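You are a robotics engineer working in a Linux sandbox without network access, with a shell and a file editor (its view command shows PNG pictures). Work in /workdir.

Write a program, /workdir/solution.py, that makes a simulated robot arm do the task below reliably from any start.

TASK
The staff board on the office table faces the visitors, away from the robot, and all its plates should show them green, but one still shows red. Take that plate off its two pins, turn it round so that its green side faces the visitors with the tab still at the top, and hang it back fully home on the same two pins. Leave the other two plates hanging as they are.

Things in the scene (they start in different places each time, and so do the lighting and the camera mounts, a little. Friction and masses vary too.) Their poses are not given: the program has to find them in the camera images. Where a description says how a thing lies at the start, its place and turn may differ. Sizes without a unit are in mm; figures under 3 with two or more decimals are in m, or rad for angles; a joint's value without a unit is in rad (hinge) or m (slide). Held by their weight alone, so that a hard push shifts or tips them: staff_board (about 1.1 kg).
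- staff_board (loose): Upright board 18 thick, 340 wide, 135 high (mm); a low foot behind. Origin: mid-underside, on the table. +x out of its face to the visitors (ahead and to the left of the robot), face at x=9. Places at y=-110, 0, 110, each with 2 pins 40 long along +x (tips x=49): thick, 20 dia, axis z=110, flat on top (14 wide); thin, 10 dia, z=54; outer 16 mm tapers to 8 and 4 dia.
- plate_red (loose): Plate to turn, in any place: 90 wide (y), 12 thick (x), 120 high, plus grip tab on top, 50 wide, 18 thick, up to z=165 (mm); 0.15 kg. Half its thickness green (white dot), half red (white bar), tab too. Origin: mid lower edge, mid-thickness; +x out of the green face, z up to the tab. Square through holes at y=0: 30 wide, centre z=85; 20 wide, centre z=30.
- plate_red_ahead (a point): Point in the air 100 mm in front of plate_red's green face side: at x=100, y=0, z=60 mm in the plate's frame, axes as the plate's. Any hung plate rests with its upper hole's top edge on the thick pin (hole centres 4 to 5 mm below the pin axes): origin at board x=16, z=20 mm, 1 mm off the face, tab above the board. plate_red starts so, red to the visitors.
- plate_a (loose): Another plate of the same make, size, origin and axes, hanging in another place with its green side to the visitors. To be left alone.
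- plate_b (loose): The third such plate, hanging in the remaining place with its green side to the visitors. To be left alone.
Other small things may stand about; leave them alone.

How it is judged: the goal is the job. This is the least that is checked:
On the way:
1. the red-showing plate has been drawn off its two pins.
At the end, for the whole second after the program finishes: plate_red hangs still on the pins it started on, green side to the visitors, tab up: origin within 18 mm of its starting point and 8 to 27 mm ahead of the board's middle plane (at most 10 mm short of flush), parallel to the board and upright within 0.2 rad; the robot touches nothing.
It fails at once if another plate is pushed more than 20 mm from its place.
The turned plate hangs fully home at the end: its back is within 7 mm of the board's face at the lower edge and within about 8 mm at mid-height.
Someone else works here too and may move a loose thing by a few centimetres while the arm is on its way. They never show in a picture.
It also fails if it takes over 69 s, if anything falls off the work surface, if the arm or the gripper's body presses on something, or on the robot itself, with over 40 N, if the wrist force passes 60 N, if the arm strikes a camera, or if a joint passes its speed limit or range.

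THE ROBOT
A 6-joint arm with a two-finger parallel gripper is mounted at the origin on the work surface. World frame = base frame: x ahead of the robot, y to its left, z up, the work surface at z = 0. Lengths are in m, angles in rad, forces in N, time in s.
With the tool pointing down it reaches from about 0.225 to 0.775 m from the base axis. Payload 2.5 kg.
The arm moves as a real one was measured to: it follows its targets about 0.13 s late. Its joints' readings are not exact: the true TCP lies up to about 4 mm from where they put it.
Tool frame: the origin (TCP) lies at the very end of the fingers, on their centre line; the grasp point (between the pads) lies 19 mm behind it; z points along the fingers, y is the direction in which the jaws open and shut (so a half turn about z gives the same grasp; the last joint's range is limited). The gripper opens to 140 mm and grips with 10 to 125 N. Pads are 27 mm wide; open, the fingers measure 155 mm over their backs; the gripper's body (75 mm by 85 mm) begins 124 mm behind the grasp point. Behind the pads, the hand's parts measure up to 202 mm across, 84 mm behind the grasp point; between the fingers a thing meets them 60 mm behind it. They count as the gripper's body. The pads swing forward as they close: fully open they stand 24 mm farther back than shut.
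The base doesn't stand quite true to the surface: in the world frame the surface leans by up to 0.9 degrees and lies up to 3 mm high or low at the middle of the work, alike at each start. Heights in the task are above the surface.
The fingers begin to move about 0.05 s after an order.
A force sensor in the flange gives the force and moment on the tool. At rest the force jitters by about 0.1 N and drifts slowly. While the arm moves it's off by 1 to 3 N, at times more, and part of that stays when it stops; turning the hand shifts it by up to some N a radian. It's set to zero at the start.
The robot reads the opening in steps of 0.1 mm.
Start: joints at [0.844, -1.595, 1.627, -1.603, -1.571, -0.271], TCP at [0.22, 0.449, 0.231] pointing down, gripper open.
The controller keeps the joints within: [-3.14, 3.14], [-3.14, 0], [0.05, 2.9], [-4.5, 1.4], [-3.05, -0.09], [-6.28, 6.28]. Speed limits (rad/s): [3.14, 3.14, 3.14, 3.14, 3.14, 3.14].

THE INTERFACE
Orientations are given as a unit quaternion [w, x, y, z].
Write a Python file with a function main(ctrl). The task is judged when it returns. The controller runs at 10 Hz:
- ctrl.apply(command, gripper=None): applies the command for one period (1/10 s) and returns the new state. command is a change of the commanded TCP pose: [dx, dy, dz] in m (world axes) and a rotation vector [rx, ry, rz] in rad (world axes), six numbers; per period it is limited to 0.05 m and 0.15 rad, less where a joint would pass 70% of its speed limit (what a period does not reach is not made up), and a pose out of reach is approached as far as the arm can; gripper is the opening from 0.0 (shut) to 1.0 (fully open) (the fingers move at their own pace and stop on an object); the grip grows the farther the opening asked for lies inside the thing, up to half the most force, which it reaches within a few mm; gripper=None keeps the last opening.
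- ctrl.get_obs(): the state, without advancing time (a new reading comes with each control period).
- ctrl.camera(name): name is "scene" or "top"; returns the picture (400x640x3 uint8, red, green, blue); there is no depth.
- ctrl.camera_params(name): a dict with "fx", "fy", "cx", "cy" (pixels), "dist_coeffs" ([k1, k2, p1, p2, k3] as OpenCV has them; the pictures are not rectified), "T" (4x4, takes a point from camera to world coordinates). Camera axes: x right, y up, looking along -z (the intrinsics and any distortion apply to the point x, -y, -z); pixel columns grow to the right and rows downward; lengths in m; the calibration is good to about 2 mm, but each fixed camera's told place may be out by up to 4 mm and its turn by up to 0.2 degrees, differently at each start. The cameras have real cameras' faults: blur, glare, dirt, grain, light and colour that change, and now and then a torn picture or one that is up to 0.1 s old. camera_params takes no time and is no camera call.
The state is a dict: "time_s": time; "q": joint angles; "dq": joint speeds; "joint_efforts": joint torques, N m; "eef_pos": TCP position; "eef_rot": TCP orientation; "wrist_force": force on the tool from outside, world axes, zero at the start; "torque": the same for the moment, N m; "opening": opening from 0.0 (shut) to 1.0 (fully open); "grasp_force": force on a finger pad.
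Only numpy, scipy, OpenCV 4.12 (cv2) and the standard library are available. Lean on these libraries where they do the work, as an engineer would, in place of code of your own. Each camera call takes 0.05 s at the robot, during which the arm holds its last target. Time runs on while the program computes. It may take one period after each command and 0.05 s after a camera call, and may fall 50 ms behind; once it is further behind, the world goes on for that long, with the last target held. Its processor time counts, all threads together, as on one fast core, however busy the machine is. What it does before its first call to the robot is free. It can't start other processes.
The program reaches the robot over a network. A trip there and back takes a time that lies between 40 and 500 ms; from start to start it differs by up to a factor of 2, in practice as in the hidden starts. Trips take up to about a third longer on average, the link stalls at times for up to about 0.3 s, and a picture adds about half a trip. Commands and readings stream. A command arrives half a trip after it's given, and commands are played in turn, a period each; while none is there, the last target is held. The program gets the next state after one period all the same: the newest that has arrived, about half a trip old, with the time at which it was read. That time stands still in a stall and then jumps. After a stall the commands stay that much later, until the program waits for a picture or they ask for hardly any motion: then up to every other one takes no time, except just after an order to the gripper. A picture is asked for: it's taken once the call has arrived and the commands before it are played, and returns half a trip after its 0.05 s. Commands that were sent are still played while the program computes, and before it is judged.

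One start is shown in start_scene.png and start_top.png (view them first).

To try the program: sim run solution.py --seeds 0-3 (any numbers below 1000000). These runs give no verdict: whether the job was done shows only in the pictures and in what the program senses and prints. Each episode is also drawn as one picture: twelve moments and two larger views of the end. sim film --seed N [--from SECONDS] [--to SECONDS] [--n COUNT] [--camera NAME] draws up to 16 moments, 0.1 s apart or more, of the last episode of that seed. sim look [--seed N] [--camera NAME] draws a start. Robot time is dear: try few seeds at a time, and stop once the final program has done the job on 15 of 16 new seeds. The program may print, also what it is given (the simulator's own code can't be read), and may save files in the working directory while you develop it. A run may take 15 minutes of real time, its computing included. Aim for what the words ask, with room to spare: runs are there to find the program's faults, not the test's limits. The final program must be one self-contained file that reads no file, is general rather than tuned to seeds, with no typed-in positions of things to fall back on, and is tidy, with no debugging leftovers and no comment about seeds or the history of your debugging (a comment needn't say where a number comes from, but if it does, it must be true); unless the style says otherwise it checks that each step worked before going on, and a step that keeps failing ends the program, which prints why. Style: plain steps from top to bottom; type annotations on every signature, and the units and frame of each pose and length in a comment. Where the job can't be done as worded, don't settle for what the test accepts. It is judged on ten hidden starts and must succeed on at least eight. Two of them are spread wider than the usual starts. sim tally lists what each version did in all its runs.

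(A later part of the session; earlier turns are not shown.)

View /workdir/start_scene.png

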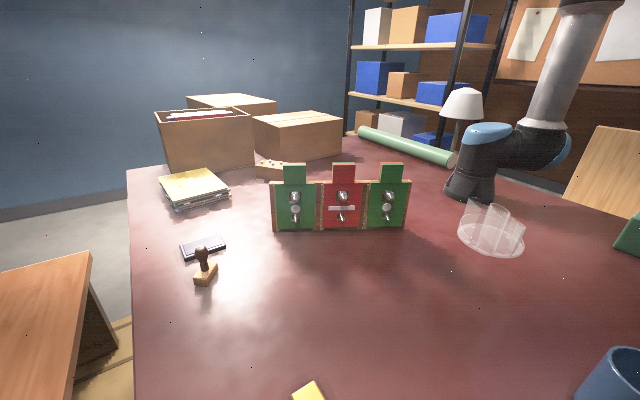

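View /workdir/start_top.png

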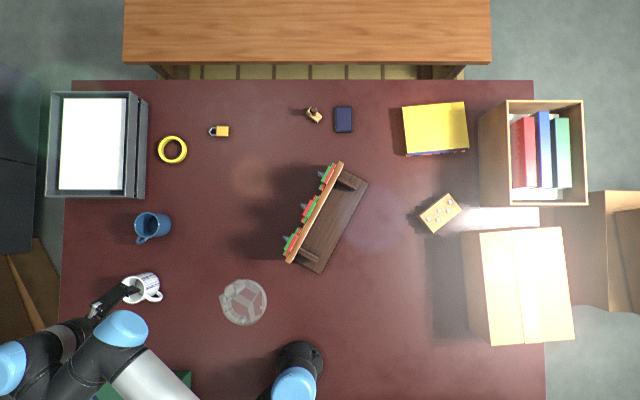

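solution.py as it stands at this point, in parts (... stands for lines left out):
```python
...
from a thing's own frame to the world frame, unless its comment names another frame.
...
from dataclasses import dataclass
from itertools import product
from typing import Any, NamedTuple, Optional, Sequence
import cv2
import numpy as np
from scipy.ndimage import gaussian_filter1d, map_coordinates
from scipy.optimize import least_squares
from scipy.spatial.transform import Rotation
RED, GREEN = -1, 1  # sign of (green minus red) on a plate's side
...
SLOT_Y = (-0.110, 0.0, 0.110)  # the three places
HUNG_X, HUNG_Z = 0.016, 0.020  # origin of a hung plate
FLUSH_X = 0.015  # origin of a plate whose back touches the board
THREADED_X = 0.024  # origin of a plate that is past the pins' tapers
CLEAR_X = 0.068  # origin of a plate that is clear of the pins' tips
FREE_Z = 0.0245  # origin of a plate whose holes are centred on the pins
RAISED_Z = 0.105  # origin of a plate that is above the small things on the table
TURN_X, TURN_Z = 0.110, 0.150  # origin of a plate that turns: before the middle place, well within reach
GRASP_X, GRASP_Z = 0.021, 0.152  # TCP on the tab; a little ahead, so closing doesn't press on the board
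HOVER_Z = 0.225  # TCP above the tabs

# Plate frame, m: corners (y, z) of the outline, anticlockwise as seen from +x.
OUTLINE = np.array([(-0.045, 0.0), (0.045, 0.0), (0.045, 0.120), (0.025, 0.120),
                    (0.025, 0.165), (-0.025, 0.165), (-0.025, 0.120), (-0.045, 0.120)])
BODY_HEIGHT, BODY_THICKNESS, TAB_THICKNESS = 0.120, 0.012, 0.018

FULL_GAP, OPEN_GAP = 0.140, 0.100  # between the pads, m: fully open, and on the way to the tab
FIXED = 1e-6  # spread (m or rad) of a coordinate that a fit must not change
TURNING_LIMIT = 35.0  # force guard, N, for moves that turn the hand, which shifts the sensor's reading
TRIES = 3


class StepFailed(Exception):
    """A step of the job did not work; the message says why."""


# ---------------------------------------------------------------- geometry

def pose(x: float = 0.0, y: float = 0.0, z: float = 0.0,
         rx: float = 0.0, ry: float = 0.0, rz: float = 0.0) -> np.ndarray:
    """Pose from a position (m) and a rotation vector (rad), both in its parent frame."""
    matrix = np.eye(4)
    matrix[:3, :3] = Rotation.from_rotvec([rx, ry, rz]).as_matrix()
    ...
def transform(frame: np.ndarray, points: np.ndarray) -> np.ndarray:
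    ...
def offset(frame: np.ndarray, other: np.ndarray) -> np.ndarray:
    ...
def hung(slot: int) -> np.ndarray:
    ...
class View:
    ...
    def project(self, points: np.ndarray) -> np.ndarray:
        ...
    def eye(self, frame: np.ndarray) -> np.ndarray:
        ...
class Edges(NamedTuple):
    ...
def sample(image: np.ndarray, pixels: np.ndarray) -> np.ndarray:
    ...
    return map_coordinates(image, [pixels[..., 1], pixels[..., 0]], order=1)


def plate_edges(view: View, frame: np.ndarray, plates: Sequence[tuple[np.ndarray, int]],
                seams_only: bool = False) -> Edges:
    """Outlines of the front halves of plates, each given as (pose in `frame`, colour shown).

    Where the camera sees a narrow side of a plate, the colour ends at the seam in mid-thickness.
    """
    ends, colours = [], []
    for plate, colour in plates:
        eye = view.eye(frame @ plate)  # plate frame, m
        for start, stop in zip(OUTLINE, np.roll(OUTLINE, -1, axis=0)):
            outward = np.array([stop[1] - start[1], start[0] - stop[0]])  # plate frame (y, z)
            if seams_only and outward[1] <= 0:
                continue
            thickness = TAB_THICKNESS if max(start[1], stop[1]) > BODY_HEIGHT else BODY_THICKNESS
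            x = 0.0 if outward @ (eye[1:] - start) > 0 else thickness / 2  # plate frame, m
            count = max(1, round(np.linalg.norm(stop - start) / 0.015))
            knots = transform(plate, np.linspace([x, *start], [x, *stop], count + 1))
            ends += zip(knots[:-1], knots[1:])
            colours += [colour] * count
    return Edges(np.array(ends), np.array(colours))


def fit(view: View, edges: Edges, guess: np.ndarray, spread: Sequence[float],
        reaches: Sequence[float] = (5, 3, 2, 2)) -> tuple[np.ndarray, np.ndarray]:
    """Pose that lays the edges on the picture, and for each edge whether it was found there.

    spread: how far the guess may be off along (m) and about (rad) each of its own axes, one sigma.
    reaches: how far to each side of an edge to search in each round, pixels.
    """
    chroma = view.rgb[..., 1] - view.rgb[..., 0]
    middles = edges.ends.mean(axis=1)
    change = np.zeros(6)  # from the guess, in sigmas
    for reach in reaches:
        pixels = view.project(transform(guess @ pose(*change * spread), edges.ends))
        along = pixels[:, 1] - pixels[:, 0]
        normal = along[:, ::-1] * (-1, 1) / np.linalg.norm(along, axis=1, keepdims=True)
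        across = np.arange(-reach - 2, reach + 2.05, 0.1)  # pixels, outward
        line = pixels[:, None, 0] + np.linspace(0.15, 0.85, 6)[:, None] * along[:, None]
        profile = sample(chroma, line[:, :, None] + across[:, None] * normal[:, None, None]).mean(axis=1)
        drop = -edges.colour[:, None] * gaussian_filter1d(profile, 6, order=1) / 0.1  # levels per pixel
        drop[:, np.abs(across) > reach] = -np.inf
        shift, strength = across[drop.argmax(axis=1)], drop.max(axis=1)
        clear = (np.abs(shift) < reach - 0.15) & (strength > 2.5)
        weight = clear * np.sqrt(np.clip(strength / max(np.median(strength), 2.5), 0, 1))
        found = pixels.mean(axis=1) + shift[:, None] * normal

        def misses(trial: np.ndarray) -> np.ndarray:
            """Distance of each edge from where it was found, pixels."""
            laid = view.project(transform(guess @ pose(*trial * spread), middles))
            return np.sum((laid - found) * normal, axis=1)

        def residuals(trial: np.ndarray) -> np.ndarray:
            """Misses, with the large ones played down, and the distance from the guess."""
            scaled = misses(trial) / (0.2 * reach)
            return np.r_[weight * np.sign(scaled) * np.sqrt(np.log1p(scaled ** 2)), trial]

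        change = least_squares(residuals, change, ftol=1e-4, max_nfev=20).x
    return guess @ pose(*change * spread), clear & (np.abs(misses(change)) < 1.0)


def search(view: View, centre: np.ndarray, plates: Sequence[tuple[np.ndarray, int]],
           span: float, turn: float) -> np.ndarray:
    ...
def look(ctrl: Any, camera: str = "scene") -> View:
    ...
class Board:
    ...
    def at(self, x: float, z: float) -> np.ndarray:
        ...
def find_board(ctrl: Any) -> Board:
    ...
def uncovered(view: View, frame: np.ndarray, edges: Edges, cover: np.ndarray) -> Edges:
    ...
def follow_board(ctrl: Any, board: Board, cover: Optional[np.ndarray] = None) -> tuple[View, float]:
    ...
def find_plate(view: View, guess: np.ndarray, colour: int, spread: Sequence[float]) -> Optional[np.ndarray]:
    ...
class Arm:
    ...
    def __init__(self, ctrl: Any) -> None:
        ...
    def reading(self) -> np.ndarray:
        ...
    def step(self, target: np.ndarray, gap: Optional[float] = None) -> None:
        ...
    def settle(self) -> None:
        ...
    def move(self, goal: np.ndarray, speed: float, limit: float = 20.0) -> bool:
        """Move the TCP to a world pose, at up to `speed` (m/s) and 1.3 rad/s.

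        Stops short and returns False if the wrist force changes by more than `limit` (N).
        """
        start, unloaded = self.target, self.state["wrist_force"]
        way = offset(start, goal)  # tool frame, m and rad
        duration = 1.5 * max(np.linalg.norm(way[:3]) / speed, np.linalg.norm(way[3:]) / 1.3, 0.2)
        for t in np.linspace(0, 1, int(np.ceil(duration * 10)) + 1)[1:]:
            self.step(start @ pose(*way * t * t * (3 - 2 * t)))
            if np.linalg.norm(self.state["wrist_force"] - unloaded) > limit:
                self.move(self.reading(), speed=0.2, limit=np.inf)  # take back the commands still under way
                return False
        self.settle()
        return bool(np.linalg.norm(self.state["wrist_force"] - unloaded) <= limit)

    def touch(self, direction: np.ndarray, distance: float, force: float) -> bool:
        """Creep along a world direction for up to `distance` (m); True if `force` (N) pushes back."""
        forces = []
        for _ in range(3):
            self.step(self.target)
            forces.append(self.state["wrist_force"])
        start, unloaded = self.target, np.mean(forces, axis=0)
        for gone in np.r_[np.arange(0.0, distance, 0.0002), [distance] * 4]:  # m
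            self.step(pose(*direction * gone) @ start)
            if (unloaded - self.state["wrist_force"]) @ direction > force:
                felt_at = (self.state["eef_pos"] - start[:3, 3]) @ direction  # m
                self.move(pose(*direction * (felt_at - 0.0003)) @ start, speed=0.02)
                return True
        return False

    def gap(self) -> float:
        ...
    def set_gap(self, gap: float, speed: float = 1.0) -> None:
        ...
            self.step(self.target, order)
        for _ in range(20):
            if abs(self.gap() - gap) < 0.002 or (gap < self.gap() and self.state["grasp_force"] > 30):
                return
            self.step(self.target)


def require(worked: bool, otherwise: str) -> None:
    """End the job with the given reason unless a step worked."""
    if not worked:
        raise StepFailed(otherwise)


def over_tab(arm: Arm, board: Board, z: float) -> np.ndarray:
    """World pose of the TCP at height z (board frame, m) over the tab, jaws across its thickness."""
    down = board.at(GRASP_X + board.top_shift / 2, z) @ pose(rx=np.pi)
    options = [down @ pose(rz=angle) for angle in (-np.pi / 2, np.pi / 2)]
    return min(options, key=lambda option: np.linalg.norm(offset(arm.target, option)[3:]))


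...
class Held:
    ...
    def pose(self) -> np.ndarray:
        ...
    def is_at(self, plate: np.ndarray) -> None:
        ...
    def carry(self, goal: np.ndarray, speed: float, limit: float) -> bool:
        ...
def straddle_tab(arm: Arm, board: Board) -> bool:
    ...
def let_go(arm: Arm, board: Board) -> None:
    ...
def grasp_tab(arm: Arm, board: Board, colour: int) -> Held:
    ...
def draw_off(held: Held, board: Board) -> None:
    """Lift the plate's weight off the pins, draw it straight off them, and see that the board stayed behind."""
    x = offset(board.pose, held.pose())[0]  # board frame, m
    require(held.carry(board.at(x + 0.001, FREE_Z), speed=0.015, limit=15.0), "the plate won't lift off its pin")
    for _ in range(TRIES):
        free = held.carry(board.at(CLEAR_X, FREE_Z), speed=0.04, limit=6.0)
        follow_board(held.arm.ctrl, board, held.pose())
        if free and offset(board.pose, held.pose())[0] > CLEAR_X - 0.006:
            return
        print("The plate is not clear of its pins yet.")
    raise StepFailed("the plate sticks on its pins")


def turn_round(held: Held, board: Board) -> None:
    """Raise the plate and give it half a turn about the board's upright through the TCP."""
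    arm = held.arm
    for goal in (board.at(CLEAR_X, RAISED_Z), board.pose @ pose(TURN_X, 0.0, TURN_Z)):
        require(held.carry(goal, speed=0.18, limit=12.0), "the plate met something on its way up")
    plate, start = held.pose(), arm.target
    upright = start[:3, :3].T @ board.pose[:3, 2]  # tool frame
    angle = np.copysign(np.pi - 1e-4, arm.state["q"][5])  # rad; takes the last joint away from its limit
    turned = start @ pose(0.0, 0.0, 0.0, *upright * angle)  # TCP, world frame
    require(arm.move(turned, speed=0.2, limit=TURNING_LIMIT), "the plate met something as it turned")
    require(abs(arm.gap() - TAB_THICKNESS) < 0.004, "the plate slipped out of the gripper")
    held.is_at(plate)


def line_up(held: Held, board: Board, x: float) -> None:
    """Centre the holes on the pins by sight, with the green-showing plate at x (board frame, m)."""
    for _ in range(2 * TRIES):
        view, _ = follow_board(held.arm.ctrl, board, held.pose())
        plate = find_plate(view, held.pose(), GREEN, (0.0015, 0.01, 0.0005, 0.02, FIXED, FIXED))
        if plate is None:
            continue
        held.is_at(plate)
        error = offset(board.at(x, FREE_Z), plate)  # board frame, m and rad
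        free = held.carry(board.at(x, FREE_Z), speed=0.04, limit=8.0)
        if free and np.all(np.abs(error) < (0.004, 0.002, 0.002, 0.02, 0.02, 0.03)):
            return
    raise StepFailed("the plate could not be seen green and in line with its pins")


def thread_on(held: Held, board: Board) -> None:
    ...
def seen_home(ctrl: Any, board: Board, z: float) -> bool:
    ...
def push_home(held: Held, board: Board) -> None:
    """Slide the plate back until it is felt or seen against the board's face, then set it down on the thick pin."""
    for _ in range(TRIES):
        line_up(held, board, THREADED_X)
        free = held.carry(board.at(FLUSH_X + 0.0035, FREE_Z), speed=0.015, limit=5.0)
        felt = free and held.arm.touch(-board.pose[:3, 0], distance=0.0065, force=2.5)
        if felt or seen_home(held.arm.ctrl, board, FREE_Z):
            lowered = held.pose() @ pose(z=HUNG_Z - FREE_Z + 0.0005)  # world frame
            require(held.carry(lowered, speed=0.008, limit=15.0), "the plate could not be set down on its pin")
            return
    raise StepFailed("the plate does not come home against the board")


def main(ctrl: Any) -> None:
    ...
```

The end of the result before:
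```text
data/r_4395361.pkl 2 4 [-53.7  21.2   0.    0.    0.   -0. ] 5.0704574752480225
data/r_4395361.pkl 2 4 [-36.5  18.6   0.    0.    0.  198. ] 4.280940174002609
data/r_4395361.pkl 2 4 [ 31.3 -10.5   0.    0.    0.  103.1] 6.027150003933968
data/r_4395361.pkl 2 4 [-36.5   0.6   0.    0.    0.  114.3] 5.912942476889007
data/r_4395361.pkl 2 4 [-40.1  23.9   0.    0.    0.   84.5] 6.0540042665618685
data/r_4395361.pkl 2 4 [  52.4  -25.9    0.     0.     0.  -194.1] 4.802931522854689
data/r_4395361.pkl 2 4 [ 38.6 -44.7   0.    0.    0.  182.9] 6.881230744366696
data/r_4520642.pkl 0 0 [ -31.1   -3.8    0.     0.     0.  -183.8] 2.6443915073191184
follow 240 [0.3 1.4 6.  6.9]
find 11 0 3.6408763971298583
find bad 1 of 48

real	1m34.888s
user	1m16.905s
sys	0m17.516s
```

```bash
cd /workdir; python3 - <<'E'
s=open('solution.py').read()
a='''    follow_board(held.arm.ctrl, board, held.pose())
    require(held.carry(board.at(CLEAR_X, RAISED_Z), speed=0.18, limit=12.0), "the plate met something on its way back")
    require(held.carry(board.at(CLEAR_X, FREE_Z), speed=0.12, limit=10.0), "the plate met something on its way down")
'''
assert a in s
s=s.replace(a,'''    for z in (RAISED_Z, FREE_Z):
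        follow_board(held.arm.ctrl, board, held.pose())
        require(held.carry(board.at(CLEAR_X, z), speed=0.15, limit=12.0), "the plate met something on its way back")
''')
open('solution.py','w').write(s)
E
cat > dev/f1.py <<'E'
_f0,_t0,_s0=find_board,turn_round,seen_home
def find_board(c):
    b=_f0(c); b.pose=b.pose@pose(.03,-.025,rz=.1); return b
def turn_round(h,b):
    _t0(h,b); b.pose=b.pose@pose(-.025,.025,rz=-.08)
_n=[0]
def seen_home(c,b,z):
    r=_s0(c,b,z)
    if z==HUNG_Z: _n[0]+=1; return r and _n[0]>1
    return r
E
cat > dev/f2.py <<'E'
_l0=line_up; _n=[0]
def line_up(h,b,x):
    _l0(h,b,x); _n[0]+=1
    if _n[0]==1: h.in_tool=h.in_tool@pose(y=.014)
E
cat solution.py dev/wrap.py dev/f1.py > dev/run1.py; cat solution.py dev/wrap.py dev/f2.py > dev/run2.py; sim run dev/run1.py --seeds 8; sim run dev/run2.py --seeds 9
```

```text
seed 8: ran (64.29 s, 3.02 s of it while the program computed)
  peaks (forces smoothed over 0.04 s; joint_speed as a share of its limit): {'wrist_N': 3.46, 'joint_speed': 0.4}
  printed:
    The board has moved by 47 mm.
      6.4 grasp_tab  board [-38.   26.9  -5.6] [0.91, 1.0]
      8.1 grasp_tab  board [-38.   27.   -5.5] [1.0, 1.0]
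     10.6 grasp_tab  board [-38.   27.   -5.6] [1.0, 1.0]
     13.2 grasp_tab  board [-38.1  27.   -5.6] [1.0, 1.0]
             plate [18.  -0.7 20.  -0.2  0.  -0. ] [0.91, 0.91]
     17.0 draw_off   board [-38.2  26.8  -5.6] [1.0, 1.0]
    The board has moved by 41 mm.
     24.6 thread_on  board [-38.2  27.   -5.6] [0.64, 1.0]
     27.1 thread_on  board [-38.3  26.9  -5.6] [1.0, 1.0]
     29.3 line_up    board [-38.3  26.9  -5.7] [1.0, 1.0]
             plate [68.4 -0.5 24.2 -0.  -0.   0. ] [0.82, 0.82]
     33.0 line_up    board [-38.1  27.1  -5.6] [1.0, 1.0]
     33.0 line_up    board [-38.   27.   -5.5] [1.0, 1.0]
             plate [23.6  0.3 24.4  0.  -0.  -0.1] [0.97, 0.97]
     43.5 seen_home  board [-40.  27.  -6.] [1.0, 1.0]
             plate [15.1  0.1 20.  -0.  -0.   0. ] [1.0, 1.0]
    The plate shows green, 0.1 mm off the face, 0.1 mm off centre.
     45.1 grasp_tab  board [-40.  27.  -6.] [1.0, 1.0]
     47.6 grasp_tab  board [-40.1  27.   -6. ] [1.0, 1.0]
     50.2 grasp_tab  board [-40.1  27.   -6. ] [1.0, 1.0]
             plate [18.1 -0.3 20.  -0.1 -0.  -0. ] [0.97, 0.97]
     50.2 line_up    board [-40.  27.  -6.] [1.0, 1.0]
             plate [18.  -0.2 20.  -0.1  0.  -0. ] [0.97, 0.97]
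     52.7 line_up    board [-40.  27.  -6.] [1.0, 1.0]
             plate [24.2  0.3 24.3  0.1  0.   0. ] [0.97, 0.97]
     62.1 seen_home  board [-42.1  27.   -6.5] [1.0, 1.0]
             plate [15.3  0.3 20.   0.1 -0.   0. ] [1.0, 1.0]
    The plate shows green, 0.3 mm off the face, 0.3 mm off centre.
    Done.
    /workdir/data/r_4732774.pkl (0, array([547.7, 104.9,  -1. ,   0.3,   0.2,  65.8]))
seed 8 drawn, picture: /workdir/pics/film_21_8.png
1 run
seed 9: ran (51.6 s, 2.52 s of it while the program computed)
  peaks (forces smoothed over 0.04 s; joint_speed as a share of its limit): {'wrist_N': 3.75, 'joint_speed': 0.4}
  printed:
      5.7 grasp_tab  board [ 0.1 -0.2 -0.1] [1.0, 1.0]
      8.2 grasp_tab  board [-0.  -0.1 -0.1] [1.0, 1.0]
     10.9 grasp_tab  board [ 0.  -0.2 -0.1] [1.0, 1.0]
             plate [19.7  0.3 20.  -0.1 -0.   0. ] [0.88, 0.88]
     14.5 draw_off   board [-0.1 -0.2 -0. ] [1.0, 1.0]
     21.5 thread_on  board [-0.1 -0.2 -0. ] [0.98, 1.0]
     23.5 thread_on  board [-0.1 -0.2 -0.1] [0.95, 0.95]
     25.6 line_up    board [-0.1 -0.2 -0. ] [0.98, 0.98]
             plate [68.2 10.1 24.4  0.4 -0.  -0. ] [0.94, 0.94]
     27.2 line_up    board [-0.1 -0.2 -0. ] [1.0, 1.0]
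             plate [67.8  0.2 24.4  0.1 -0.  -0. ] [0.88, 0.88]
    The board has moved by 8 mm.
     31.1 line_up    board [-2.  -7.8 -1.8] [1.0, 1.0]
    The plate caught on a pin.
     34.2 line_up    board [ -1.8 -10.3  -2.4] [1.0, 1.0]
             plate [ 67.7 -10.9  24.5  -0.   -0.    0.6] [0.27, 0.97]
     35.9 line_up    board [ -1.8 -10.3  -2.4] [1.0, 1.0]
             plate [67.8 -0.1 24.5  0.  -0.  -0. ] [0.91, 0.91]
     39.8 line_up    board [ -1.7 -10.1  -2.4] [1.0, 1.0]
     39.8 line_up    board [ -1.6 -10.1  -2.4] [1.0, 1.0]
             plate [24.   0.2 24.3 -0.2  0.  -0. ] [0.97, 0.97]
     49.4 seen_home  board [ -2.  -10.2  -2.5] [1.0, 1.0]
             plate [15.5 -0.3 20.  -0.1 -0.   0. ] [1.0, 1.0]
    The plate shows green, 0.5 mm off the face, -0.3 mm off centre.
    Done.
    /workdir/data/r_4504543.pkl (1, array([474.9,   5.1,  -0.7,   0.5,   0.3,  63.9]))
seed 9 drawn, picture: /workdir/pics/film_22_9.png
1 run
```

```bash
cd /workdir; sed -i 's/FLUSH_X + 0.0035/FLUSH_X + 0.003/; s/distance=0.0065, force=2.5/distance=0.005, force=2.0/' solution.py
python3 - <<'E'
s=open('solution.py').read()
def rep(a,b):
    global s
    assert s.count(a)==1,a
    s=s.replace(a,b)
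rep('''# Plate frame, m: corners (y, z) of the outline, anticlockwise as seen from +x.''','''# Plate frame, m: corners (y, z) of the outline, anticlockwise as seen from +x, and sizes.''')
rep('''z) @ pose(rx=np.pi)
''','''z) @ pose(rx=np.pi)  # TCP, world frame
''')
rep('''held.pose(), arm.target
''','''held.pose(), arm.target  # world frame
''')
rep('''self.target, self.state["wrist_force"]
''','''self.target, self.state["wrist_force"]  # world frame: TCP pose, and force in N
''')
rep('''np.mean(forces, axis=0)
''','''np.mean(forces, axis=0)  # world frame: TCP pose, and force in N
''')
rep('"""Pose that lays the edges on the picture, and for each edge whether it was found there.','"""World pose near the world pose `guess` that lays the edges on the picture, and which were found there.')
rep('''ends at the seam in mid-thickness.
''','''ends at the seam in mid-thickness.
    seams_only: keep just the seams on the upward sides, for a view from above.
''')
r=s[s.index('def require'):s.index('def over_tab')]
s=s.replace(r,'').replace('# ---------------------------------------------------------------- geometry',r+'# ---------------------------------------------------------------- geometry')
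open('solution.py','w').write(s)
E
sed -n '1,50p;198,600p' solution.py; sim run solution.py --seeds 100-107
```

```text
"""Turn the red-showing plate of the staff board round and hang it back on its pins.

Lengths are in m, angles in rad, forces in N, times in s. A pose is a 4x4 matrix that takes points
from a thing's own frame to the world frame, unless its comment names another frame.
Board frame: origin mid-underside, +x to the visitors, z up.
Plate frame: origin mid lower edge, z up, +x out of whichever side is shown to the visitors.
"""
from dataclasses import dataclass
from itertools import product
from typing import Any, NamedTuple, Optional, Sequence

import cv2
import numpy as np
from scipy.ndimage import gaussian_filter1d, map_coordinates
from scipy.optimize import least_squares
from scipy.spatial.transform import Rotation

RED, GREEN = -1, 1  # sign of (green minus red) on a plate's side

# Board frame, m.
SLOT_Y = (-0.110, 0.0, 0.110)  # the three places
HUNG_X, HUNG_Z = 0.016, 0.020  # origin of a hung plate
FLUSH_X = 0.015  # origin of a plate whose back touches the board
THREADED_X = 0.024  # origin of a plate that is past the pins' tapers
CLEAR_X = 0.068  # origin of a plate that is clear of the pins' tips
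FREE_Z = 0.0245  # origin of a plate whose holes are centred on the pins
RAISED_Z = 0.105  # origin of a plate that is above the small things on the table
TURN_X, TURN_Z = 0.110, 0.150  # origin of a plate that turns: before the middle place, well within reach
GRASP_X, GRASP_Z = 0.021, 0.152  # TCP on the tab; a little ahead, so closing doesn't press on the board
HOVER_Z = 0.225  # TCP above the tabs

# Plate frame, m: corners (y, z) of the outline, anticlockwise as seen from +x, and sizes.
OUTLINE = np.array([(-0.045, 0.0), (0.045, 0.0), (0.045, 0.120), (0.025, 0.120),
                    (0.025, 0.165), (-0.025, 0.165), (-0.025, 0.120), (-0.045, 0.120)])
BODY_HEIGHT, BODY_THICKNESS, TAB_THICKNESS = 0.120, 0.012, 0.018

FULL_GAP, OPEN_GAP = 0.140, 0.100  # between the pads, m: fully open, and on the way to the tab
FIXED = 1e-6  # spread (m or rad) of a coordinate that a fit must not change
TURNING_LIMIT = 35.0  # force guard, N, for moves that turn the hand, which shifts the sensor's reading
TRIES = 3


class StepFailed(Exception):
    """A step of the job did not work; the message says why."""


def require(worked: bool, otherwise: str) -> None:
    """End the job with the given reason unless a step worked."""
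    if not worked:
        raise StepFailed(otherwise)
        trials = np.unique(around.reshape(-1, 3).round(6), axis=0)
    x, y, yaw = best[0]
    return centre @ pose(x, y, rz=yaw)


def look(ctrl: Any, camera: str = "scene") -> View:
    """Median of three pictures, against grain and torn frames."""
    pictures = [ctrl.camera(camera) for _ in range(3)]
    return View(np.median(pictures, axis=0).astype(np.float32), ctrl.camera_params(camera))


@dataclass
class Board:
    """What is known of the staff board."""
    pose: np.ndarray  # world frame, as the scene camera has it
    slot: int  # place of the plate to turn
    top_shift: float  # how much farther along the board's x the top camera has it, m

    def at(self, x: float, z: float) -> np.ndarray:
        """World pose, square to the board, at x and z (board frame, m) in line with the plate's pins."""
        return self.pose @ pose(x, SLOT_Y[self.slot], z)


def find_board(ctrl: Any) -> Board:
    """Search the workspace for the board, trying the red plate in each of the three places."""
    workspace = pose(x=0.5, rz=np.pi / 4)  # world frame: middle of the arm's reach, facing ahead and left
    for _ in range(TRIES):
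        top, scene = look(ctrl, "top"), look(ctrl)
        candidates = []
        for slot in range(3):
            plates = [(hung(k), RED if k == slot else GREEN) for k in range(3)]
            rough = search(scene, workspace, plates, span=0.3, turn=0.9)
            edges = plate_edges(scene, rough, plates)
            seen, found = fit(scene, edges, rough, (0.02, 0.02, 0.003, 0.01, 0.003, 0.1))
            seams = plate_edges(top, seen, plates, seams_only=True)
            above, found_above = fit(top, seams, seen, (0.01, FIXED, FIXED, FIXED, FIXED, 0.02))
            shift, *_, yaw = offset(seen, above) * (found_above.mean() > 0.6)  # board frame, m and rad
            support = min(found[edges.colour == RED].mean(), found[edges.colour == GREEN].mean())
            if support > 0.55:
                candidates.append((support + found_above.mean(), Board(seen @ pose(rz=yaw / 2), slot, shift)))
        if candidates:
            return max(candidates, key=lambda candidate: candidate[0])[1]
    raise StepFailed("no board with one red and two green plates is to be seen")


def uncovered(view: View, frame: np.ndarray, edges: Edges, cover: np.ndarray) -> Edges:
    """The edges of a thing at world pose `frame` that are not hidden by a plate at world pose `cover`."""
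    corners = view.project(transform(cover, np.insert(OUTLINE, 0, 0.0, axis=1))).astype(np.float32)
    middles = view.project(transform(frame, edges.ends.mean(axis=1)))
    keep = np.array([cv2.pointPolygonTest(corners, tuple(middle), True) < -3 for middle in middles])
    return Edges(edges.ends[keep], edges.colour[keep])


def follow_board(ctrl: Any, board: Board, cover: Optional[np.ndarray] = None) -> tuple[View, float]:
    """Look, and update the board's place on the table from the other two plates.

    cover: world pose of the held plate, if it is out in front of them.
    Returns the picture, and how far the plate's pins have moved (m).
    """
    greens = [(hung(k), GREEN) for k in range(3) if k != board.slot]
    before = board.at(HUNG_X, HUNG_Z)  # world frame
    for _ in range(TRIES):
        view = look(ctrl)
        fits = []
        for guess in (board.pose, search(view, board.pose, greens, span=0.05, turn=0.3)):
            edges = plate_edges(view, guess, greens)
            if cover is not None:
                edges = uncovered(view, guess, edges, cover)
            fits.append(fit(view, edges, guess, (0.01, 0.01, FIXED, FIXED, FIXED, 0.05)))
        seen, found = max(fits, key=lambda result: result[1].sum())
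        if found.mean() > 0.5:
            board.pose = seen
            moved = float(np.linalg.norm(offset(before, board.at(HUNG_X, HUNG_Z))[:3]))  # m
            if moved > 0.003:
                print(f"The board has moved by {1000 * moved:.0f} mm.")
            return view, moved
    raise StepFailed("the two green plates can no longer be seen on the board")


def find_plate(view: View, guess: np.ndarray, colour: int, spread: Sequence[float]) -> Optional[np.ndarray]:
    """World pose of a plate showing `colour` near the world pose `guess`, or None; spread as in `fit`."""
    edges = plate_edges(view, guess, [(np.eye(4), colour)])
    fits = [fit(view, edges, guess, spread, reaches) for reaches in ((4, 3, 2, 2), (12, 6, 3, 2, 2))]
    seen, found = max(fits, key=lambda result: result[1].mean())
    return seen if found.mean() > 0.4 else None


# ---------------------------------------------------------------- moving

class Arm:
    """Straight, smooth moves of the TCP, and the gripper."""

    def __init__(self, ctrl: Any) -> None:
        self.ctrl = ctrl
        self.state = ctrl.get_obs()
        self.target = self.reading()  # commanded TCP pose, world frame

    def reading(self) -> np.ndarray:
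        """World pose of the TCP by the joints' readings."""
        rotation = Rotation.from_quat(self.state["eef_rot"], scalar_first=True)
        return pose(*self.state["eef_pos"], *rotation.as_rotvec())

    def step(self, target: np.ndarray, gap: Optional[float] = None) -> None:
        """Command a nearby world pose of the TCP, and a gap between the pads (m), for one period."""
        turn = Rotation.from_matrix(target[:3, :3] @ self.target[:3, :3].T).as_rotvec()
        command = np.r_[target[:3, 3] - self.target[:3, 3], turn]
        self.state = self.ctrl.apply(command, None if gap is None else gap / FULL_GAP)
        self.target = target

    def settle(self) -> None:
        """Wait until the arm rests at its target."""
        for _ in range(25):
            self.step(self.target)
            error = offset(self.target, self.reading())  # tool frame, m and rad
            arrived = np.linalg.norm(error[:3]) < 0.002 and np.linalg.norm(error[3:]) < 0.01
            if arrived and np.abs(self.state["dq"]).max() < 0.02:
                return
        raise StepFailed(f"the arm stays {1000 * np.linalg.norm(error[:3]):.0f} mm short of its target")

    def move(self, goal: np.ndarray, speed: float, limit: float = 20.0) -> bool:
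        """Move the TCP to a world pose, at up to `speed` (m/s) and 1.3 rad/s.

        Stops short and returns False if the wrist force changes by more than `limit` (N).
        """
        start, unloaded = self.target, self.state["wrist_force"]  # world frame: TCP pose, and force in N
        way = offset(start, goal)  # tool frame, m and rad
        duration = 1.5 * max(np.linalg.norm(way[:3]) / speed, np.linalg.norm(way[3:]) / 1.3, 0.2)
        for t in np.linspace(0, 1, int(np.ceil(duration * 10)) + 1)[1:]:
            self.step(start @ pose(*way * t * t * (3 - 2 * t)))
            if np.linalg.norm(self.state["wrist_force"] - unloaded) > limit:
                self.move(self.reading(), speed=0.2, limit=np.inf)  # take back the commands still under way
                return False
        self.settle()
        return bool(np.linalg.norm(self.state["wrist_force"] - unloaded) <= limit)

    def touch(self, direction: np.ndarray, distance: float, force: float) -> bool:
        """Creep along a world direction for up to `distance` (m); True if `force` (N) pushes back."""
        forces = []
        for _ in range(3):
            self.step(self.target)
            forces.append(self.state["wrist_force"])
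        start, unloaded = self.target, np.mean(forces, axis=0)  # world frame: TCP pose, and force in N
        for gone in np.r_[np.arange(0.0, distance, 0.0002), [distance] * 4]:  # m
            self.step(pose(*direction * gone) @ start)
            if (unloaded - self.state["wrist_force"]) @ direction > force:
                felt_at = (self.state["eef_pos"] - start[:3, 3]) @ direction  # m
                self.move(pose(*direction * (felt_at - 0.0003)) @ start, speed=0.02)
                return True
        return False

    def gap(self) -> float:
        """Gap between the pads, m."""
        return self.state["opening"] * FULL_GAP

    def set_gap(self, gap: float, speed: float = 1.0) -> None:
        """Order a gap between the pads (m), at up to `speed` (m/s), and wait for the fingers to stop."""
        periods = int(abs(gap - self.gap()) / speed * 10) + 1
        for order in np.linspace(self.gap(), gap, periods + 1)[1:]:
            self.step(self.target, order)
        for _ in range(20):
            if abs(self.gap() - gap) < 0.002 or (gap < self.gap() and self.state["grasp_force"] > 30):
                return
            self.step(self.target)


def over_tab(arm: Arm, board: Board, z: float) -> np.ndarray:
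    """World pose of the TCP at height z (board frame, m) over the tab, jaws across its thickness."""
    down = board.at(GRASP_X + board.top_shift / 2, z) @ pose(rx=np.pi)  # TCP, world frame
    options = [down @ pose(rz=angle) for angle in (-np.pi / 2, np.pi / 2)]
    return min(options, key=lambda option: np.linalg.norm(offset(arm.target, option)[3:]))


@dataclass
class Held:
    """The plate in the gripper."""
    arm: Arm
    in_tool: np.ndarray  # the plate's pose, tool frame

    def pose(self) -> np.ndarray:
        """The plate's world pose."""
        return self.arm.target @ self.in_tool

    def is_at(self, plate: np.ndarray) -> None:
        """Take note of the plate's world pose."""
        self.in_tool = np.linalg.inv(self.arm.target) @ plate

    def carry(self, goal: np.ndarray, speed: float, limit: float) -> bool:
        """Move the plate to a world pose; otherwise as `Arm.move`."""
        return self.arm.move(goal @ np.linalg.inv(self.in_tool), speed, limit)


# ---------------------------------------------------------------- the steps

def straddle_tab(arm: Arm, board: Board) -> bool:
    """Bring the open fingers down on both sides of the tab, following the board if it is moved."""
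    for z, speed, limit in ((HOVER_Z, 0.3, TURNING_LIMIT), (GRASP_Z, 0.08, 8.0)):
        for _ in range(TRIES):
            if not arm.move(over_tab(arm, board, z), speed, limit):
                return False
            _, moved = follow_board(arm.ctrl, board)  # m
            if moved < 0.003:
                break
        else:
            return False
    return True


def let_go(arm: Arm, board: Board) -> None:
    """Open the fingers gently and lift them clear of the tabs."""
    arm.set_gap(max(arm.gap(), TAB_THICKNESS + 0.010), speed=0.02)
    arm.set_gap(OPEN_GAP)
    require(arm.gap() > OPEN_GAP - 0.010, "the gripper does not open")
    rise = board.at(HUNG_X, HOVER_Z)[2, 3] - arm.target[2, 3]  # world z, m
    require(arm.move(pose(z=rise) @ arm.target, speed=0.15), "the hand caught on something on its way up")


def grasp_tab(arm: Arm, board: Board, colour: int) -> Held:
    """Grip the tab of the hanging plate, which shows `colour`, and see where that has put the plate."""
    for _ in range(TRIES):
        if straddle_tab(arm, board):
            arm.set_gap(TAB_THICKNESS + 0.022)
            arm.set_gap(TAB_THICKNESS - 0.010, speed=0.025)
            if abs(arm.gap() - TAB_THICKNESS) < 0.004:
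                view, moved = follow_board(arm.ctrl, board)  # m
                plate = find_plate(view, board.at(GRASP_X, HUNG_Z), colour,
                                   (0.006, 0.003, 0.0003, 0.01, FIXED, FIXED))
                if plate is not None and moved < 0.008:
                    return Held(arm, np.linalg.inv(arm.target) @ plate)
        print("No good grip on the tab.")
        let_go(arm, board)
    raise StepFailed("the tab could not be gripped")


def draw_off(held: Held, board: Board) -> None:
    """Lift the plate's weight off the pins, draw it straight off them, and see that the board stayed behind."""
    x = offset(board.pose, held.pose())[0]  # board frame, m
    require(held.carry(board.at(x + 0.001, FREE_Z), speed=0.015, limit=15.0), "the plate won't lift off its pin")
    for _ in range(TRIES):
        free = held.carry(board.at(CLEAR_X, FREE_Z), speed=0.04, limit=6.0)
        follow_board(held.arm.ctrl, board, held.pose())
        if free and offset(board.pose, held.pose())[0] > CLEAR_X - 0.006:
            return
        print("The plate is not clear of its pins yet.")
    raise StepFailed("the plate sticks on its pins")


def turn_round(held: Held, board: Board) -> None:
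    """Raise the plate and give it half a turn about the board's upright through the TCP."""
    arm = held.arm
    for goal in (board.at(CLEAR_X, RAISED_Z), board.pose @ pose(TURN_X, 0.0, TURN_Z)):
        require(held.carry(goal, speed=0.18, limit=12.0), "the plate met something on its way up")
    plate, start = held.pose(), arm.target  # world frame
    upright = start[:3, :3].T @ board.pose[:3, 2]  # tool frame
    angle = np.copysign(np.pi - 1e-4, arm.state["q"][5])  # rad; takes the last joint away from its limit
    turned = start @ pose(0.0, 0.0, 0.0, *upright * angle)  # TCP, world frame
    require(arm.move(turned, speed=0.2, limit=TURNING_LIMIT), "the plate met something as it turned")
    require(abs(arm.gap() - TAB_THICKNESS) < 0.004, "the plate slipped out of the gripper")
    held.is_at(plate)


def line_up(held: Held, board: Board, x: float) -> None:
    """Centre the holes on the pins by sight, with the green-showing plate at x (board frame, m)."""
    for _ in range(2 * TRIES):
        view, _ = follow_board(held.arm.ctrl, board, held.pose())
        plate = find_plate(view, held.pose(), GREEN, (0.0015, 0.01, 0.0005, 0.02, FIXED, FIXED))
        if plate is None:
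            continue
        held.is_at(plate)
        error = offset(board.at(x, FREE_Z), plate)  # board frame, m and rad
        free = held.carry(board.at(x, FREE_Z), speed=0.04, limit=8.0)
        if free and np.all(np.abs(error) < (0.004, 0.002, 0.002, 0.02, 0.02, 0.03)):
            return
    raise StepFailed("the plate could not be seen green and in line with its pins")


def thread_on(held: Held, board: Board) -> None:
    """Bring the turned plate down in front of its pins and slide it onto them."""
    for z in (RAISED_Z, FREE_Z):
        follow_board(held.arm.ctrl, board, held.pose())
        require(held.carry(board.at(CLEAR_X, z), speed=0.15, limit=12.0), "the plate met something on its way back")
    for _ in range(TRIES):
        line_up(held, board, CLEAR_X)
        if held.carry(board.at(THREADED_X, FREE_Z), speed=0.03, limit=5.0):
            _, pushed = follow_board(held.arm.ctrl, board)  # m
            if pushed < 0.005:
                return
        print("The plate caught on a pin.")
        require(held.carry(board.at(CLEAR_X, FREE_Z), speed=0.03, limit=20.0), "the plate is jammed on its pins")
    raise StepFailed("the plate won't go onto its pins")


def seen_home(ctrl: Any, board: Board, z: float) -> bool:
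    """Whether the plate, which must show green on its pins at height z (board frame, m), is against the board."""
    for _ in range(TRIES):
        view, _ = follow_board(ctrl, board)
        flush = board.at(FLUSH_X, z)  # world frame
        plate = find_plate(view, flush, GREEN, (0.01, 0.004, 0.0002, 0.02, FIXED, FIXED))
        if plate is not None:
            gap, aside = offset(flush, plate)[:2]  # board frame, m
            print(f"The plate shows green, {1000 * gap:.1f} mm off the face, {1000 * aside:.1f} mm off centre.")
            return gap < 0.004
    raise StepFailed("the plate is not to be seen green on its pins")


def push_home(held: Held, board: Board) -> None:
    """Slide the plate back until it is felt or seen against the board's face, then set it down on the thick pin."""
    for _ in range(TRIES):
        line_up(held, board, THREADED_X)
        free = held.carry(board.at(FLUSH_X + 0.003, FREE_Z), speed=0.015, limit=5.0)
        felt = free and held.arm.touch(-board.pose[:3, 0], distance=0.005, force=2.0)
        if felt or seen_home(held.arm.ctrl, board, FREE_Z):
            lowered = held.pose() @ pose(z=HUNG_Z - FREE_Z + 0.0005)  # world frame
            require(held.carry(lowered, speed=0.008, limit=15.0), "the plate could not be set down on its pin")
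            return
    raise StepFailed("the plate does not come home against the board")


def main(ctrl: Any) -> None:
    """Do the job, or print why it could not be done."""
    cv2.setNumThreads(1)
    arm = Arm(ctrl)
    try:
        board = find_board(ctrl)
        arm.step(arm.target, OPEN_GAP)
        held = grasp_tab(arm, board, RED)
        draw_off(held, board)
        turn_round(held, board)
        thread_on(held, board)
        push_home(held, board)
        let_go(arm, board)
        if not seen_home(ctrl, board, HUNG_Z):
            push_home(grasp_tab(arm, board, GREEN), board)
            let_go(arm, board)
            require(seen_home(ctrl, board, HUNG_Z), "the plate hangs on its pins, but not fully home")
        print("Done.")
    except StepFailed as reason:
        print(f"Stopped: {reason}.")
seed 100: ran (46.08 s, 2.63 s of it while the program computed)
  peaks (forces smoothed over 0.04 s; joint_speed as a share of its limit): {'wrist_N': 2.62, 'joint_speed': 0.4}
  printed:
    The plate shows green, -0.1 mm off the face, 0.5 mm off centre.
    Done.
seed 101: ran (44.85 s, 2.23 s of it while the program computed)
  peaks (forces smoothed over 0.04 s; joint_speed as a share of its limit): {'wrist_N': 2.69, 'joint_speed': 0.44}
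  printed:
    The plate shows green, 0.2 mm off the face, 0.2 mm off centre.
    Done.
seed 102: ran (46.54 s, 2.43 s of it while the program computed)
  peaks (forces smoothed over 0.04 s; joint_speed as a share of its limit): {'wrist_N': 3.61, 'joint_speed': 0.42}
  printed:
    The plate shows green, -0.2 mm off the face, 0.2 mm off centre.
    Done.
seed 103: ran (41.58 s, 2.57 s of it while the program computed)
  peaks (forces smoothed over 0.04 s; joint_speed as a share of its limit): {'wrist_N': 3.92, 'joint_speed': 0.4}
  printed:
    The plate shows green, 0.5 mm off the face, 0.2 mm off centre.
    Done.
seed 104: ran (44.85 s, 2.43 s of it while the program computed)
  peaks (forces smoothed over 0.04 s; joint_speed as a share of its limit): {'wrist_N': 2.35, 'joint_speed': 0.4}
  printed:
    The plate shows green, -1.4 mm off the face, -0.1 mm off centre.
    The plate shows green, -0.4 mm off the face, 0.0 mm off centre.
    Done.
seed 105: ran (44.73 s, 2.51 s of it while the program computed)
  peaks (forces smoothed over 0.04 s; joint_speed as a share of its limit): {'wrist_N': 3.26, 'joint_speed': 0.47}
  printed:
    The plate shows green, -0.7 mm off the face, 0.2 mm off centre.
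    The plate shows green, 0.4 mm off the face, 0.3 mm off centre.
    Done.
seed 106: ran (43.71 s, 2.27 s of it while the program computed)
  peaks (forces smoothed over 0.04 s; joint_speed as a share of its limit): {'wrist_N': 3.15, 'joint_speed': 0.41}
  printed:
    The plate shows green, -0.8 mm off the face, 0.0 mm off centre.
    Done.
seed 107: ran (41.34 s, 2.16 s of it while the program computed)
  peaks (forces smoothed over 0.04 s; joint_speed as a share of its limit): {'wrist_N': 3.32, 'joint_speed': 0.4}
  printed:
    The plate shows green, -0.1 mm off the face, 0.4 mm off centre.
    Done.
seed 100 drawn, picture: /workdir/pics/film_30_100.png
seed 101 drawn, picture: /workdir/pics/film_30_101.png
seed 102 drawn, picture: /workdir/pics/film_30_102.png
seed 103 drawn, picture: /workdir/pics/film_30_103.png
seed 104 drawn, picture: /workdir/pics/film_30_104.png
seed 105 drawn, picture: /workdir/pics/film_30_105.png
seed 106 drawn, picture: /workdir/pics/film_30_106.png
seed 107 drawn, picture: /workdir/pics/film_30_107.png
8 run
```

```bash
cd /workdir; sim run solution.py --seeds 108-115; sim tally; python3 - <<'E'
import cv2,glob,numpy as np
t=[]
for s in range(100,116):
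    im=cv2.imread(glob.glob(f'pics/film_*_{s}.png')[0])[760:990,740:1120]
    im=cv2.resize(im,None,fx=1.3,fy=1.3,interpolation=cv2.INTER_CUBIC); cv2.putText(im,str(s),(5,20),0,.7,(0,255,255),2); t.append(im)
cv2.imwrite('dev/z.png',np.vstack([np.hstack(t[i:i+4]) for i in range(0,16,4)]))
E
```

View /workdir/dev/z.png

```text
seed 108: ran (42.56 s, 2.34 s of it while the program computed)
  peaks (forces smoothed over 0.04 s; joint_speed as a share of its limit): {'wrist_N': 4.15, 'joint_speed': 0.45}
  printed:
    The plate shows green, 1.0 mm off the face, 0.4 mm off centre.
    Done.
seed 109: ran (43.98 s, 2.33 s of it while the program computed)
  peaks (forces smoothed over 0.04 s; joint_speed as a share of its limit): {'wrist_N': 4.29, 'joint_speed': 0.42}
  printed:
    The plate shows green, 0.3 mm off the face, 0.1 mm off centre.
    Done.
seed 110: ran (43.68 s, 2.38 s of it while the program computed)
  peaks (forces smoothed over 0.04 s; joint_speed as a share of its limit): {'wrist_N': 2.91, 'joint_speed': 0.4}
  printed:
    The plate shows green, -0.9 mm off the face, -0.2 mm off centre.
    The plate shows green, -0.5 mm off the face, 0.4 mm off centre.
    Done.
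seed 111: ran (44.35 s, 2.5 s of it while the program computed)
  peaks (forces smoothed over 0.04 s; joint_speed as a share of its limit): {'wrist_N': 3.23, 'joint_speed': 0.48}
  printed:
    The plate shows green, 0.2 mm off the face, -0.0 mm off centre.
    Done.
seed 112: ran (41.95 s, 2.08 s of it while the program computed)
  peaks (forces smoothed over 0.04 s; joint_speed as a share of its limit): {'wrist_N': 3.27, 'joint_speed': 0.4}
  printed:
    The plate shows green, -0.3 mm off the face, 0.1 mm off centre.
    Done.
seed 113: ran (42.01 s, 2.17 s of it while the program computed)
  peaks (forces smoothed over 0.04 s; joint_speed as a share of its limit): {'wrist_N': 3.34, 'joint_speed': 0.45}
  printed:
    The plate shows green, -0.0 mm off the face, 0.2 mm off centre.
    Done.
seed 114: ran (46.88 s, 2.37 s of it while the program computed)
  peaks (forces smoothed over 0.04 s; joint_speed as a share of its limit): {'wrist_N': 3.12, 'joint_speed': 0.4}
  printed:
    The board has moved by 7 mm.
    The board has moved by 4 mm.
    The board has moved by 3 mm.
    The plate shows green, 2.2 mm off the face, 0.3 mm off centre.
    Done.
seed 115: ran (45.33 s, 2.31 s of it while the program computed)
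  peaks (forces smoothed over 0.04 s; joint_speed as a share of its limit): {'wrist_N': 2.93, 'joint_speed': 0.4}
  printed:
    The plate shows green, 0.5 mm off the face, 0.3 mm off centre.
    Done.
seed 108 drawn, picture: /workdir/pics/film_38_108.png
seed 109 drawn, picture: /workdir/pics/film_38_109.png
seed 110 drawn, picture: /workdir/pics/film_38_110.png
seed 111 drawn, picture: /workdir/pics/film_38_111.png
seed 112 drawn, picture: /workdir/pics/film_38_112.png
seed 113 drawn, picture: /workdir/pics/film_38_113.png
seed 114 drawn, picture: /workdir/pics/film_38_114.png
seed 115 drawn, picture: /workdir/pics/film_38_115.png
8 run
version 1, dev/grab.py: 12 runs, on seeds 0-11; peak wrist force 0 N, highest fall 0 mm
version 2, dev/run.py: 2 runs, on seeds 0-1; peak wrist force 4 N, highest fall 0 mm
version 3, dev/run.py: 6 runs, on seeds 2-7; peak wrist force 4 N, highest fall 0 mm
version 4, dev/run1.py: 1 runs, on seeds 8; peak wrist force 4 N, highest fall 0 mm
version 5, dev/run2.py: 1 runs, on seeds 9; peak wrist force 4 N, highest fall 0 mm
version 6, solution.py as it stands: 16 runs, on seeds 100-115; peak wrist force 4 N, highest fall 0 mm
```

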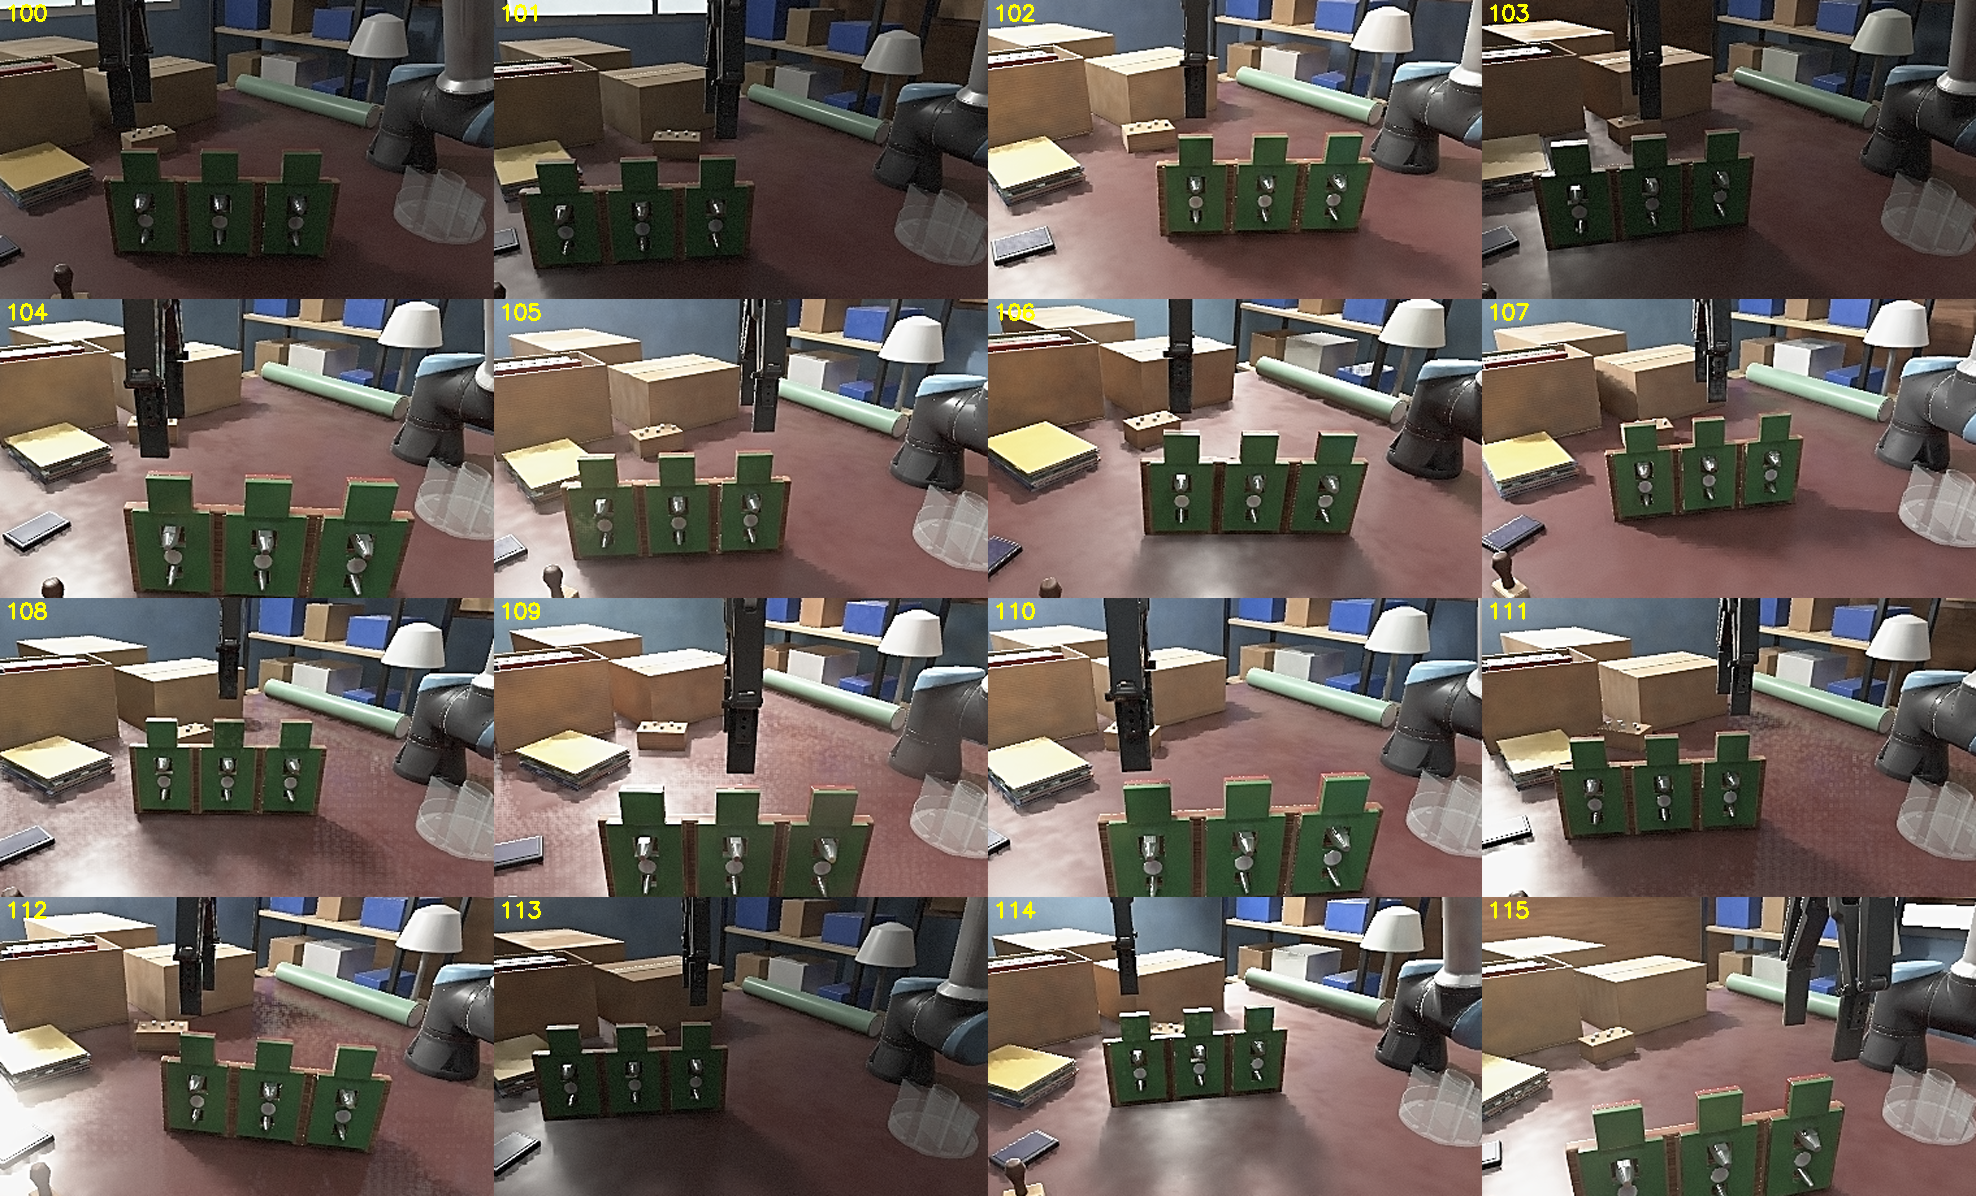

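```bash
cd /workdir; python3 - <<'E'
import cv2,numpy as np
im=cv2.imread('pics/film_38_114.png')
T=[im[r*225:(r+1)*225,c*300:(c+1)*300] for r in range(3) for c in range(4)]
g=lambda t:cv2.cvtColor(t,cv2.COLOR_BGR2GRAY)[96:126,141:192].astype(np.float32)
for t in T: print(cv2.findTransformECC(g(T[0]),g(t),np.eye(2,3,dtype=np.float32),cv2.MOTION_TRANSLATION)[1][:,2].round(2))
t=[cv2.resize(x[55:140,95:205],None,fx=4,fy=4,interpolation=cv2.INTER_CUBIC) for x in T]
cv2.imwrite('dev/z.png',np.vstack([np.hstack(t[i:i+4]) for i in (0,4,8)]))
E
```

View /workdir/dev/z.png

```text
[-0. -0.]
[-0.06  0.04]
[ 0.04 -0.05]
[ 0.07 -0.12]
[0.01 0.05]
[ 0.03 -0.05]
[-0.01  0.14]
[0.   0.03]
[ 0.04 -0.12]
[ 0.04 -0.12]
[-0.   -0.29]
[-0.03 -0.21]
```

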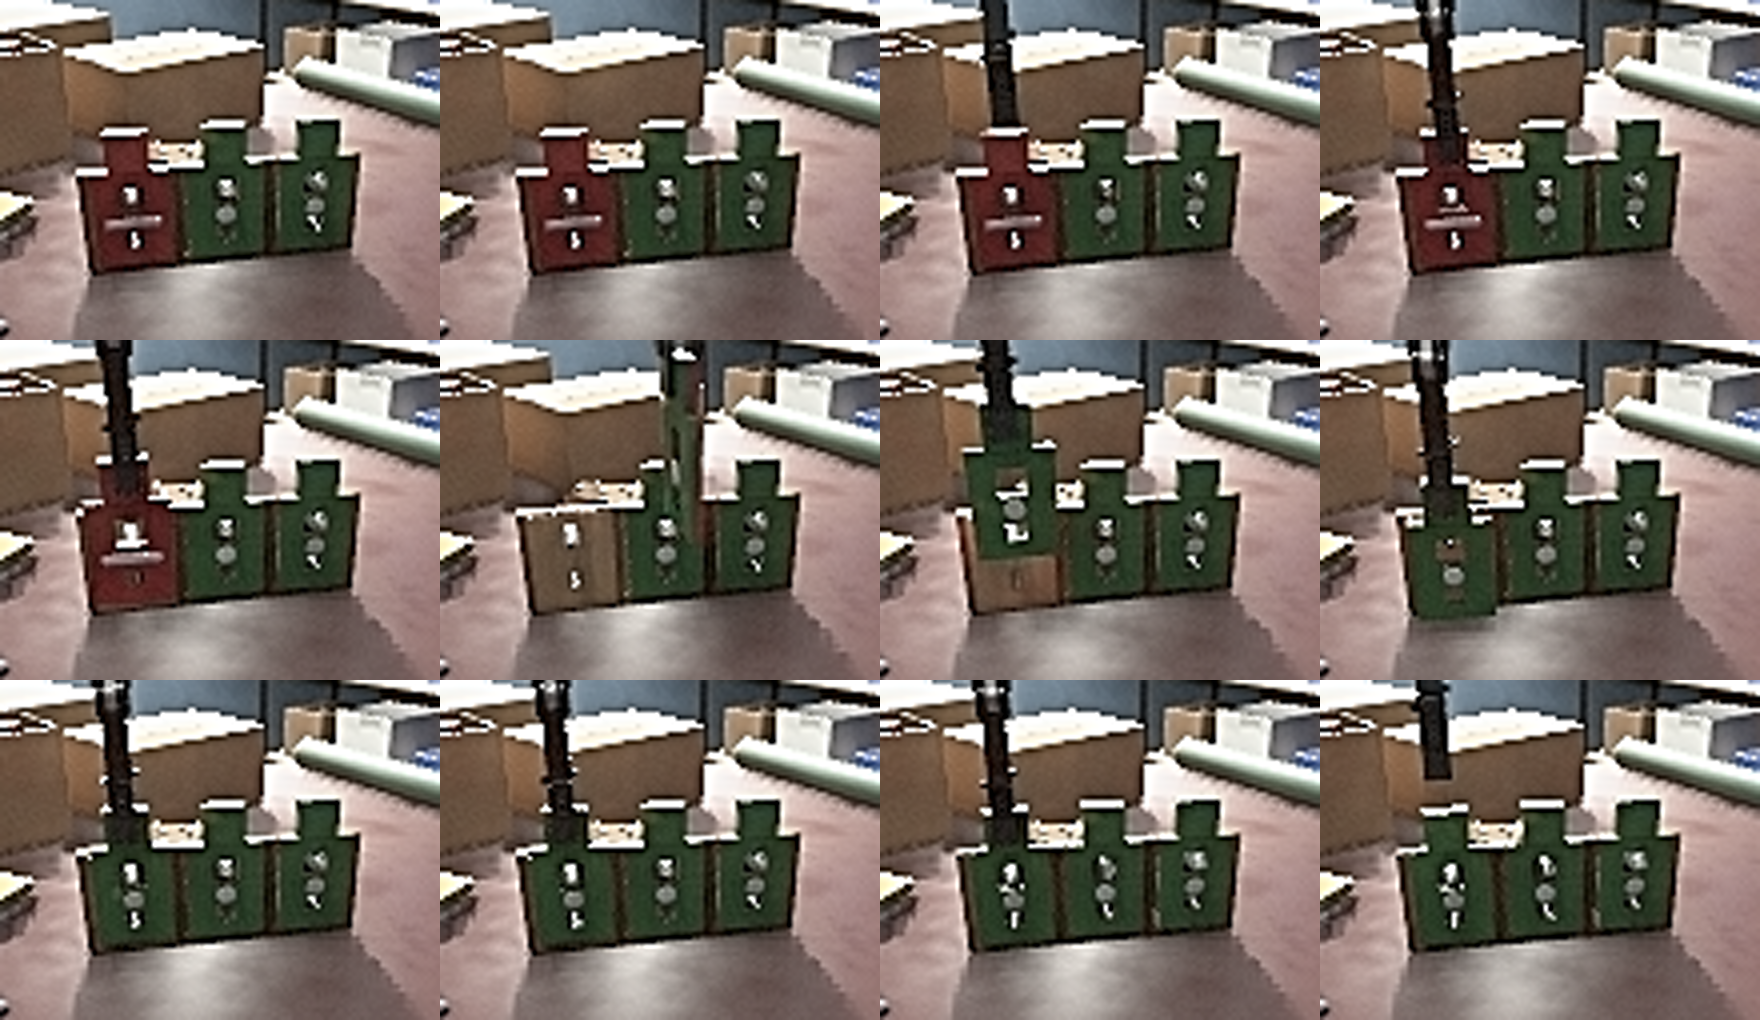

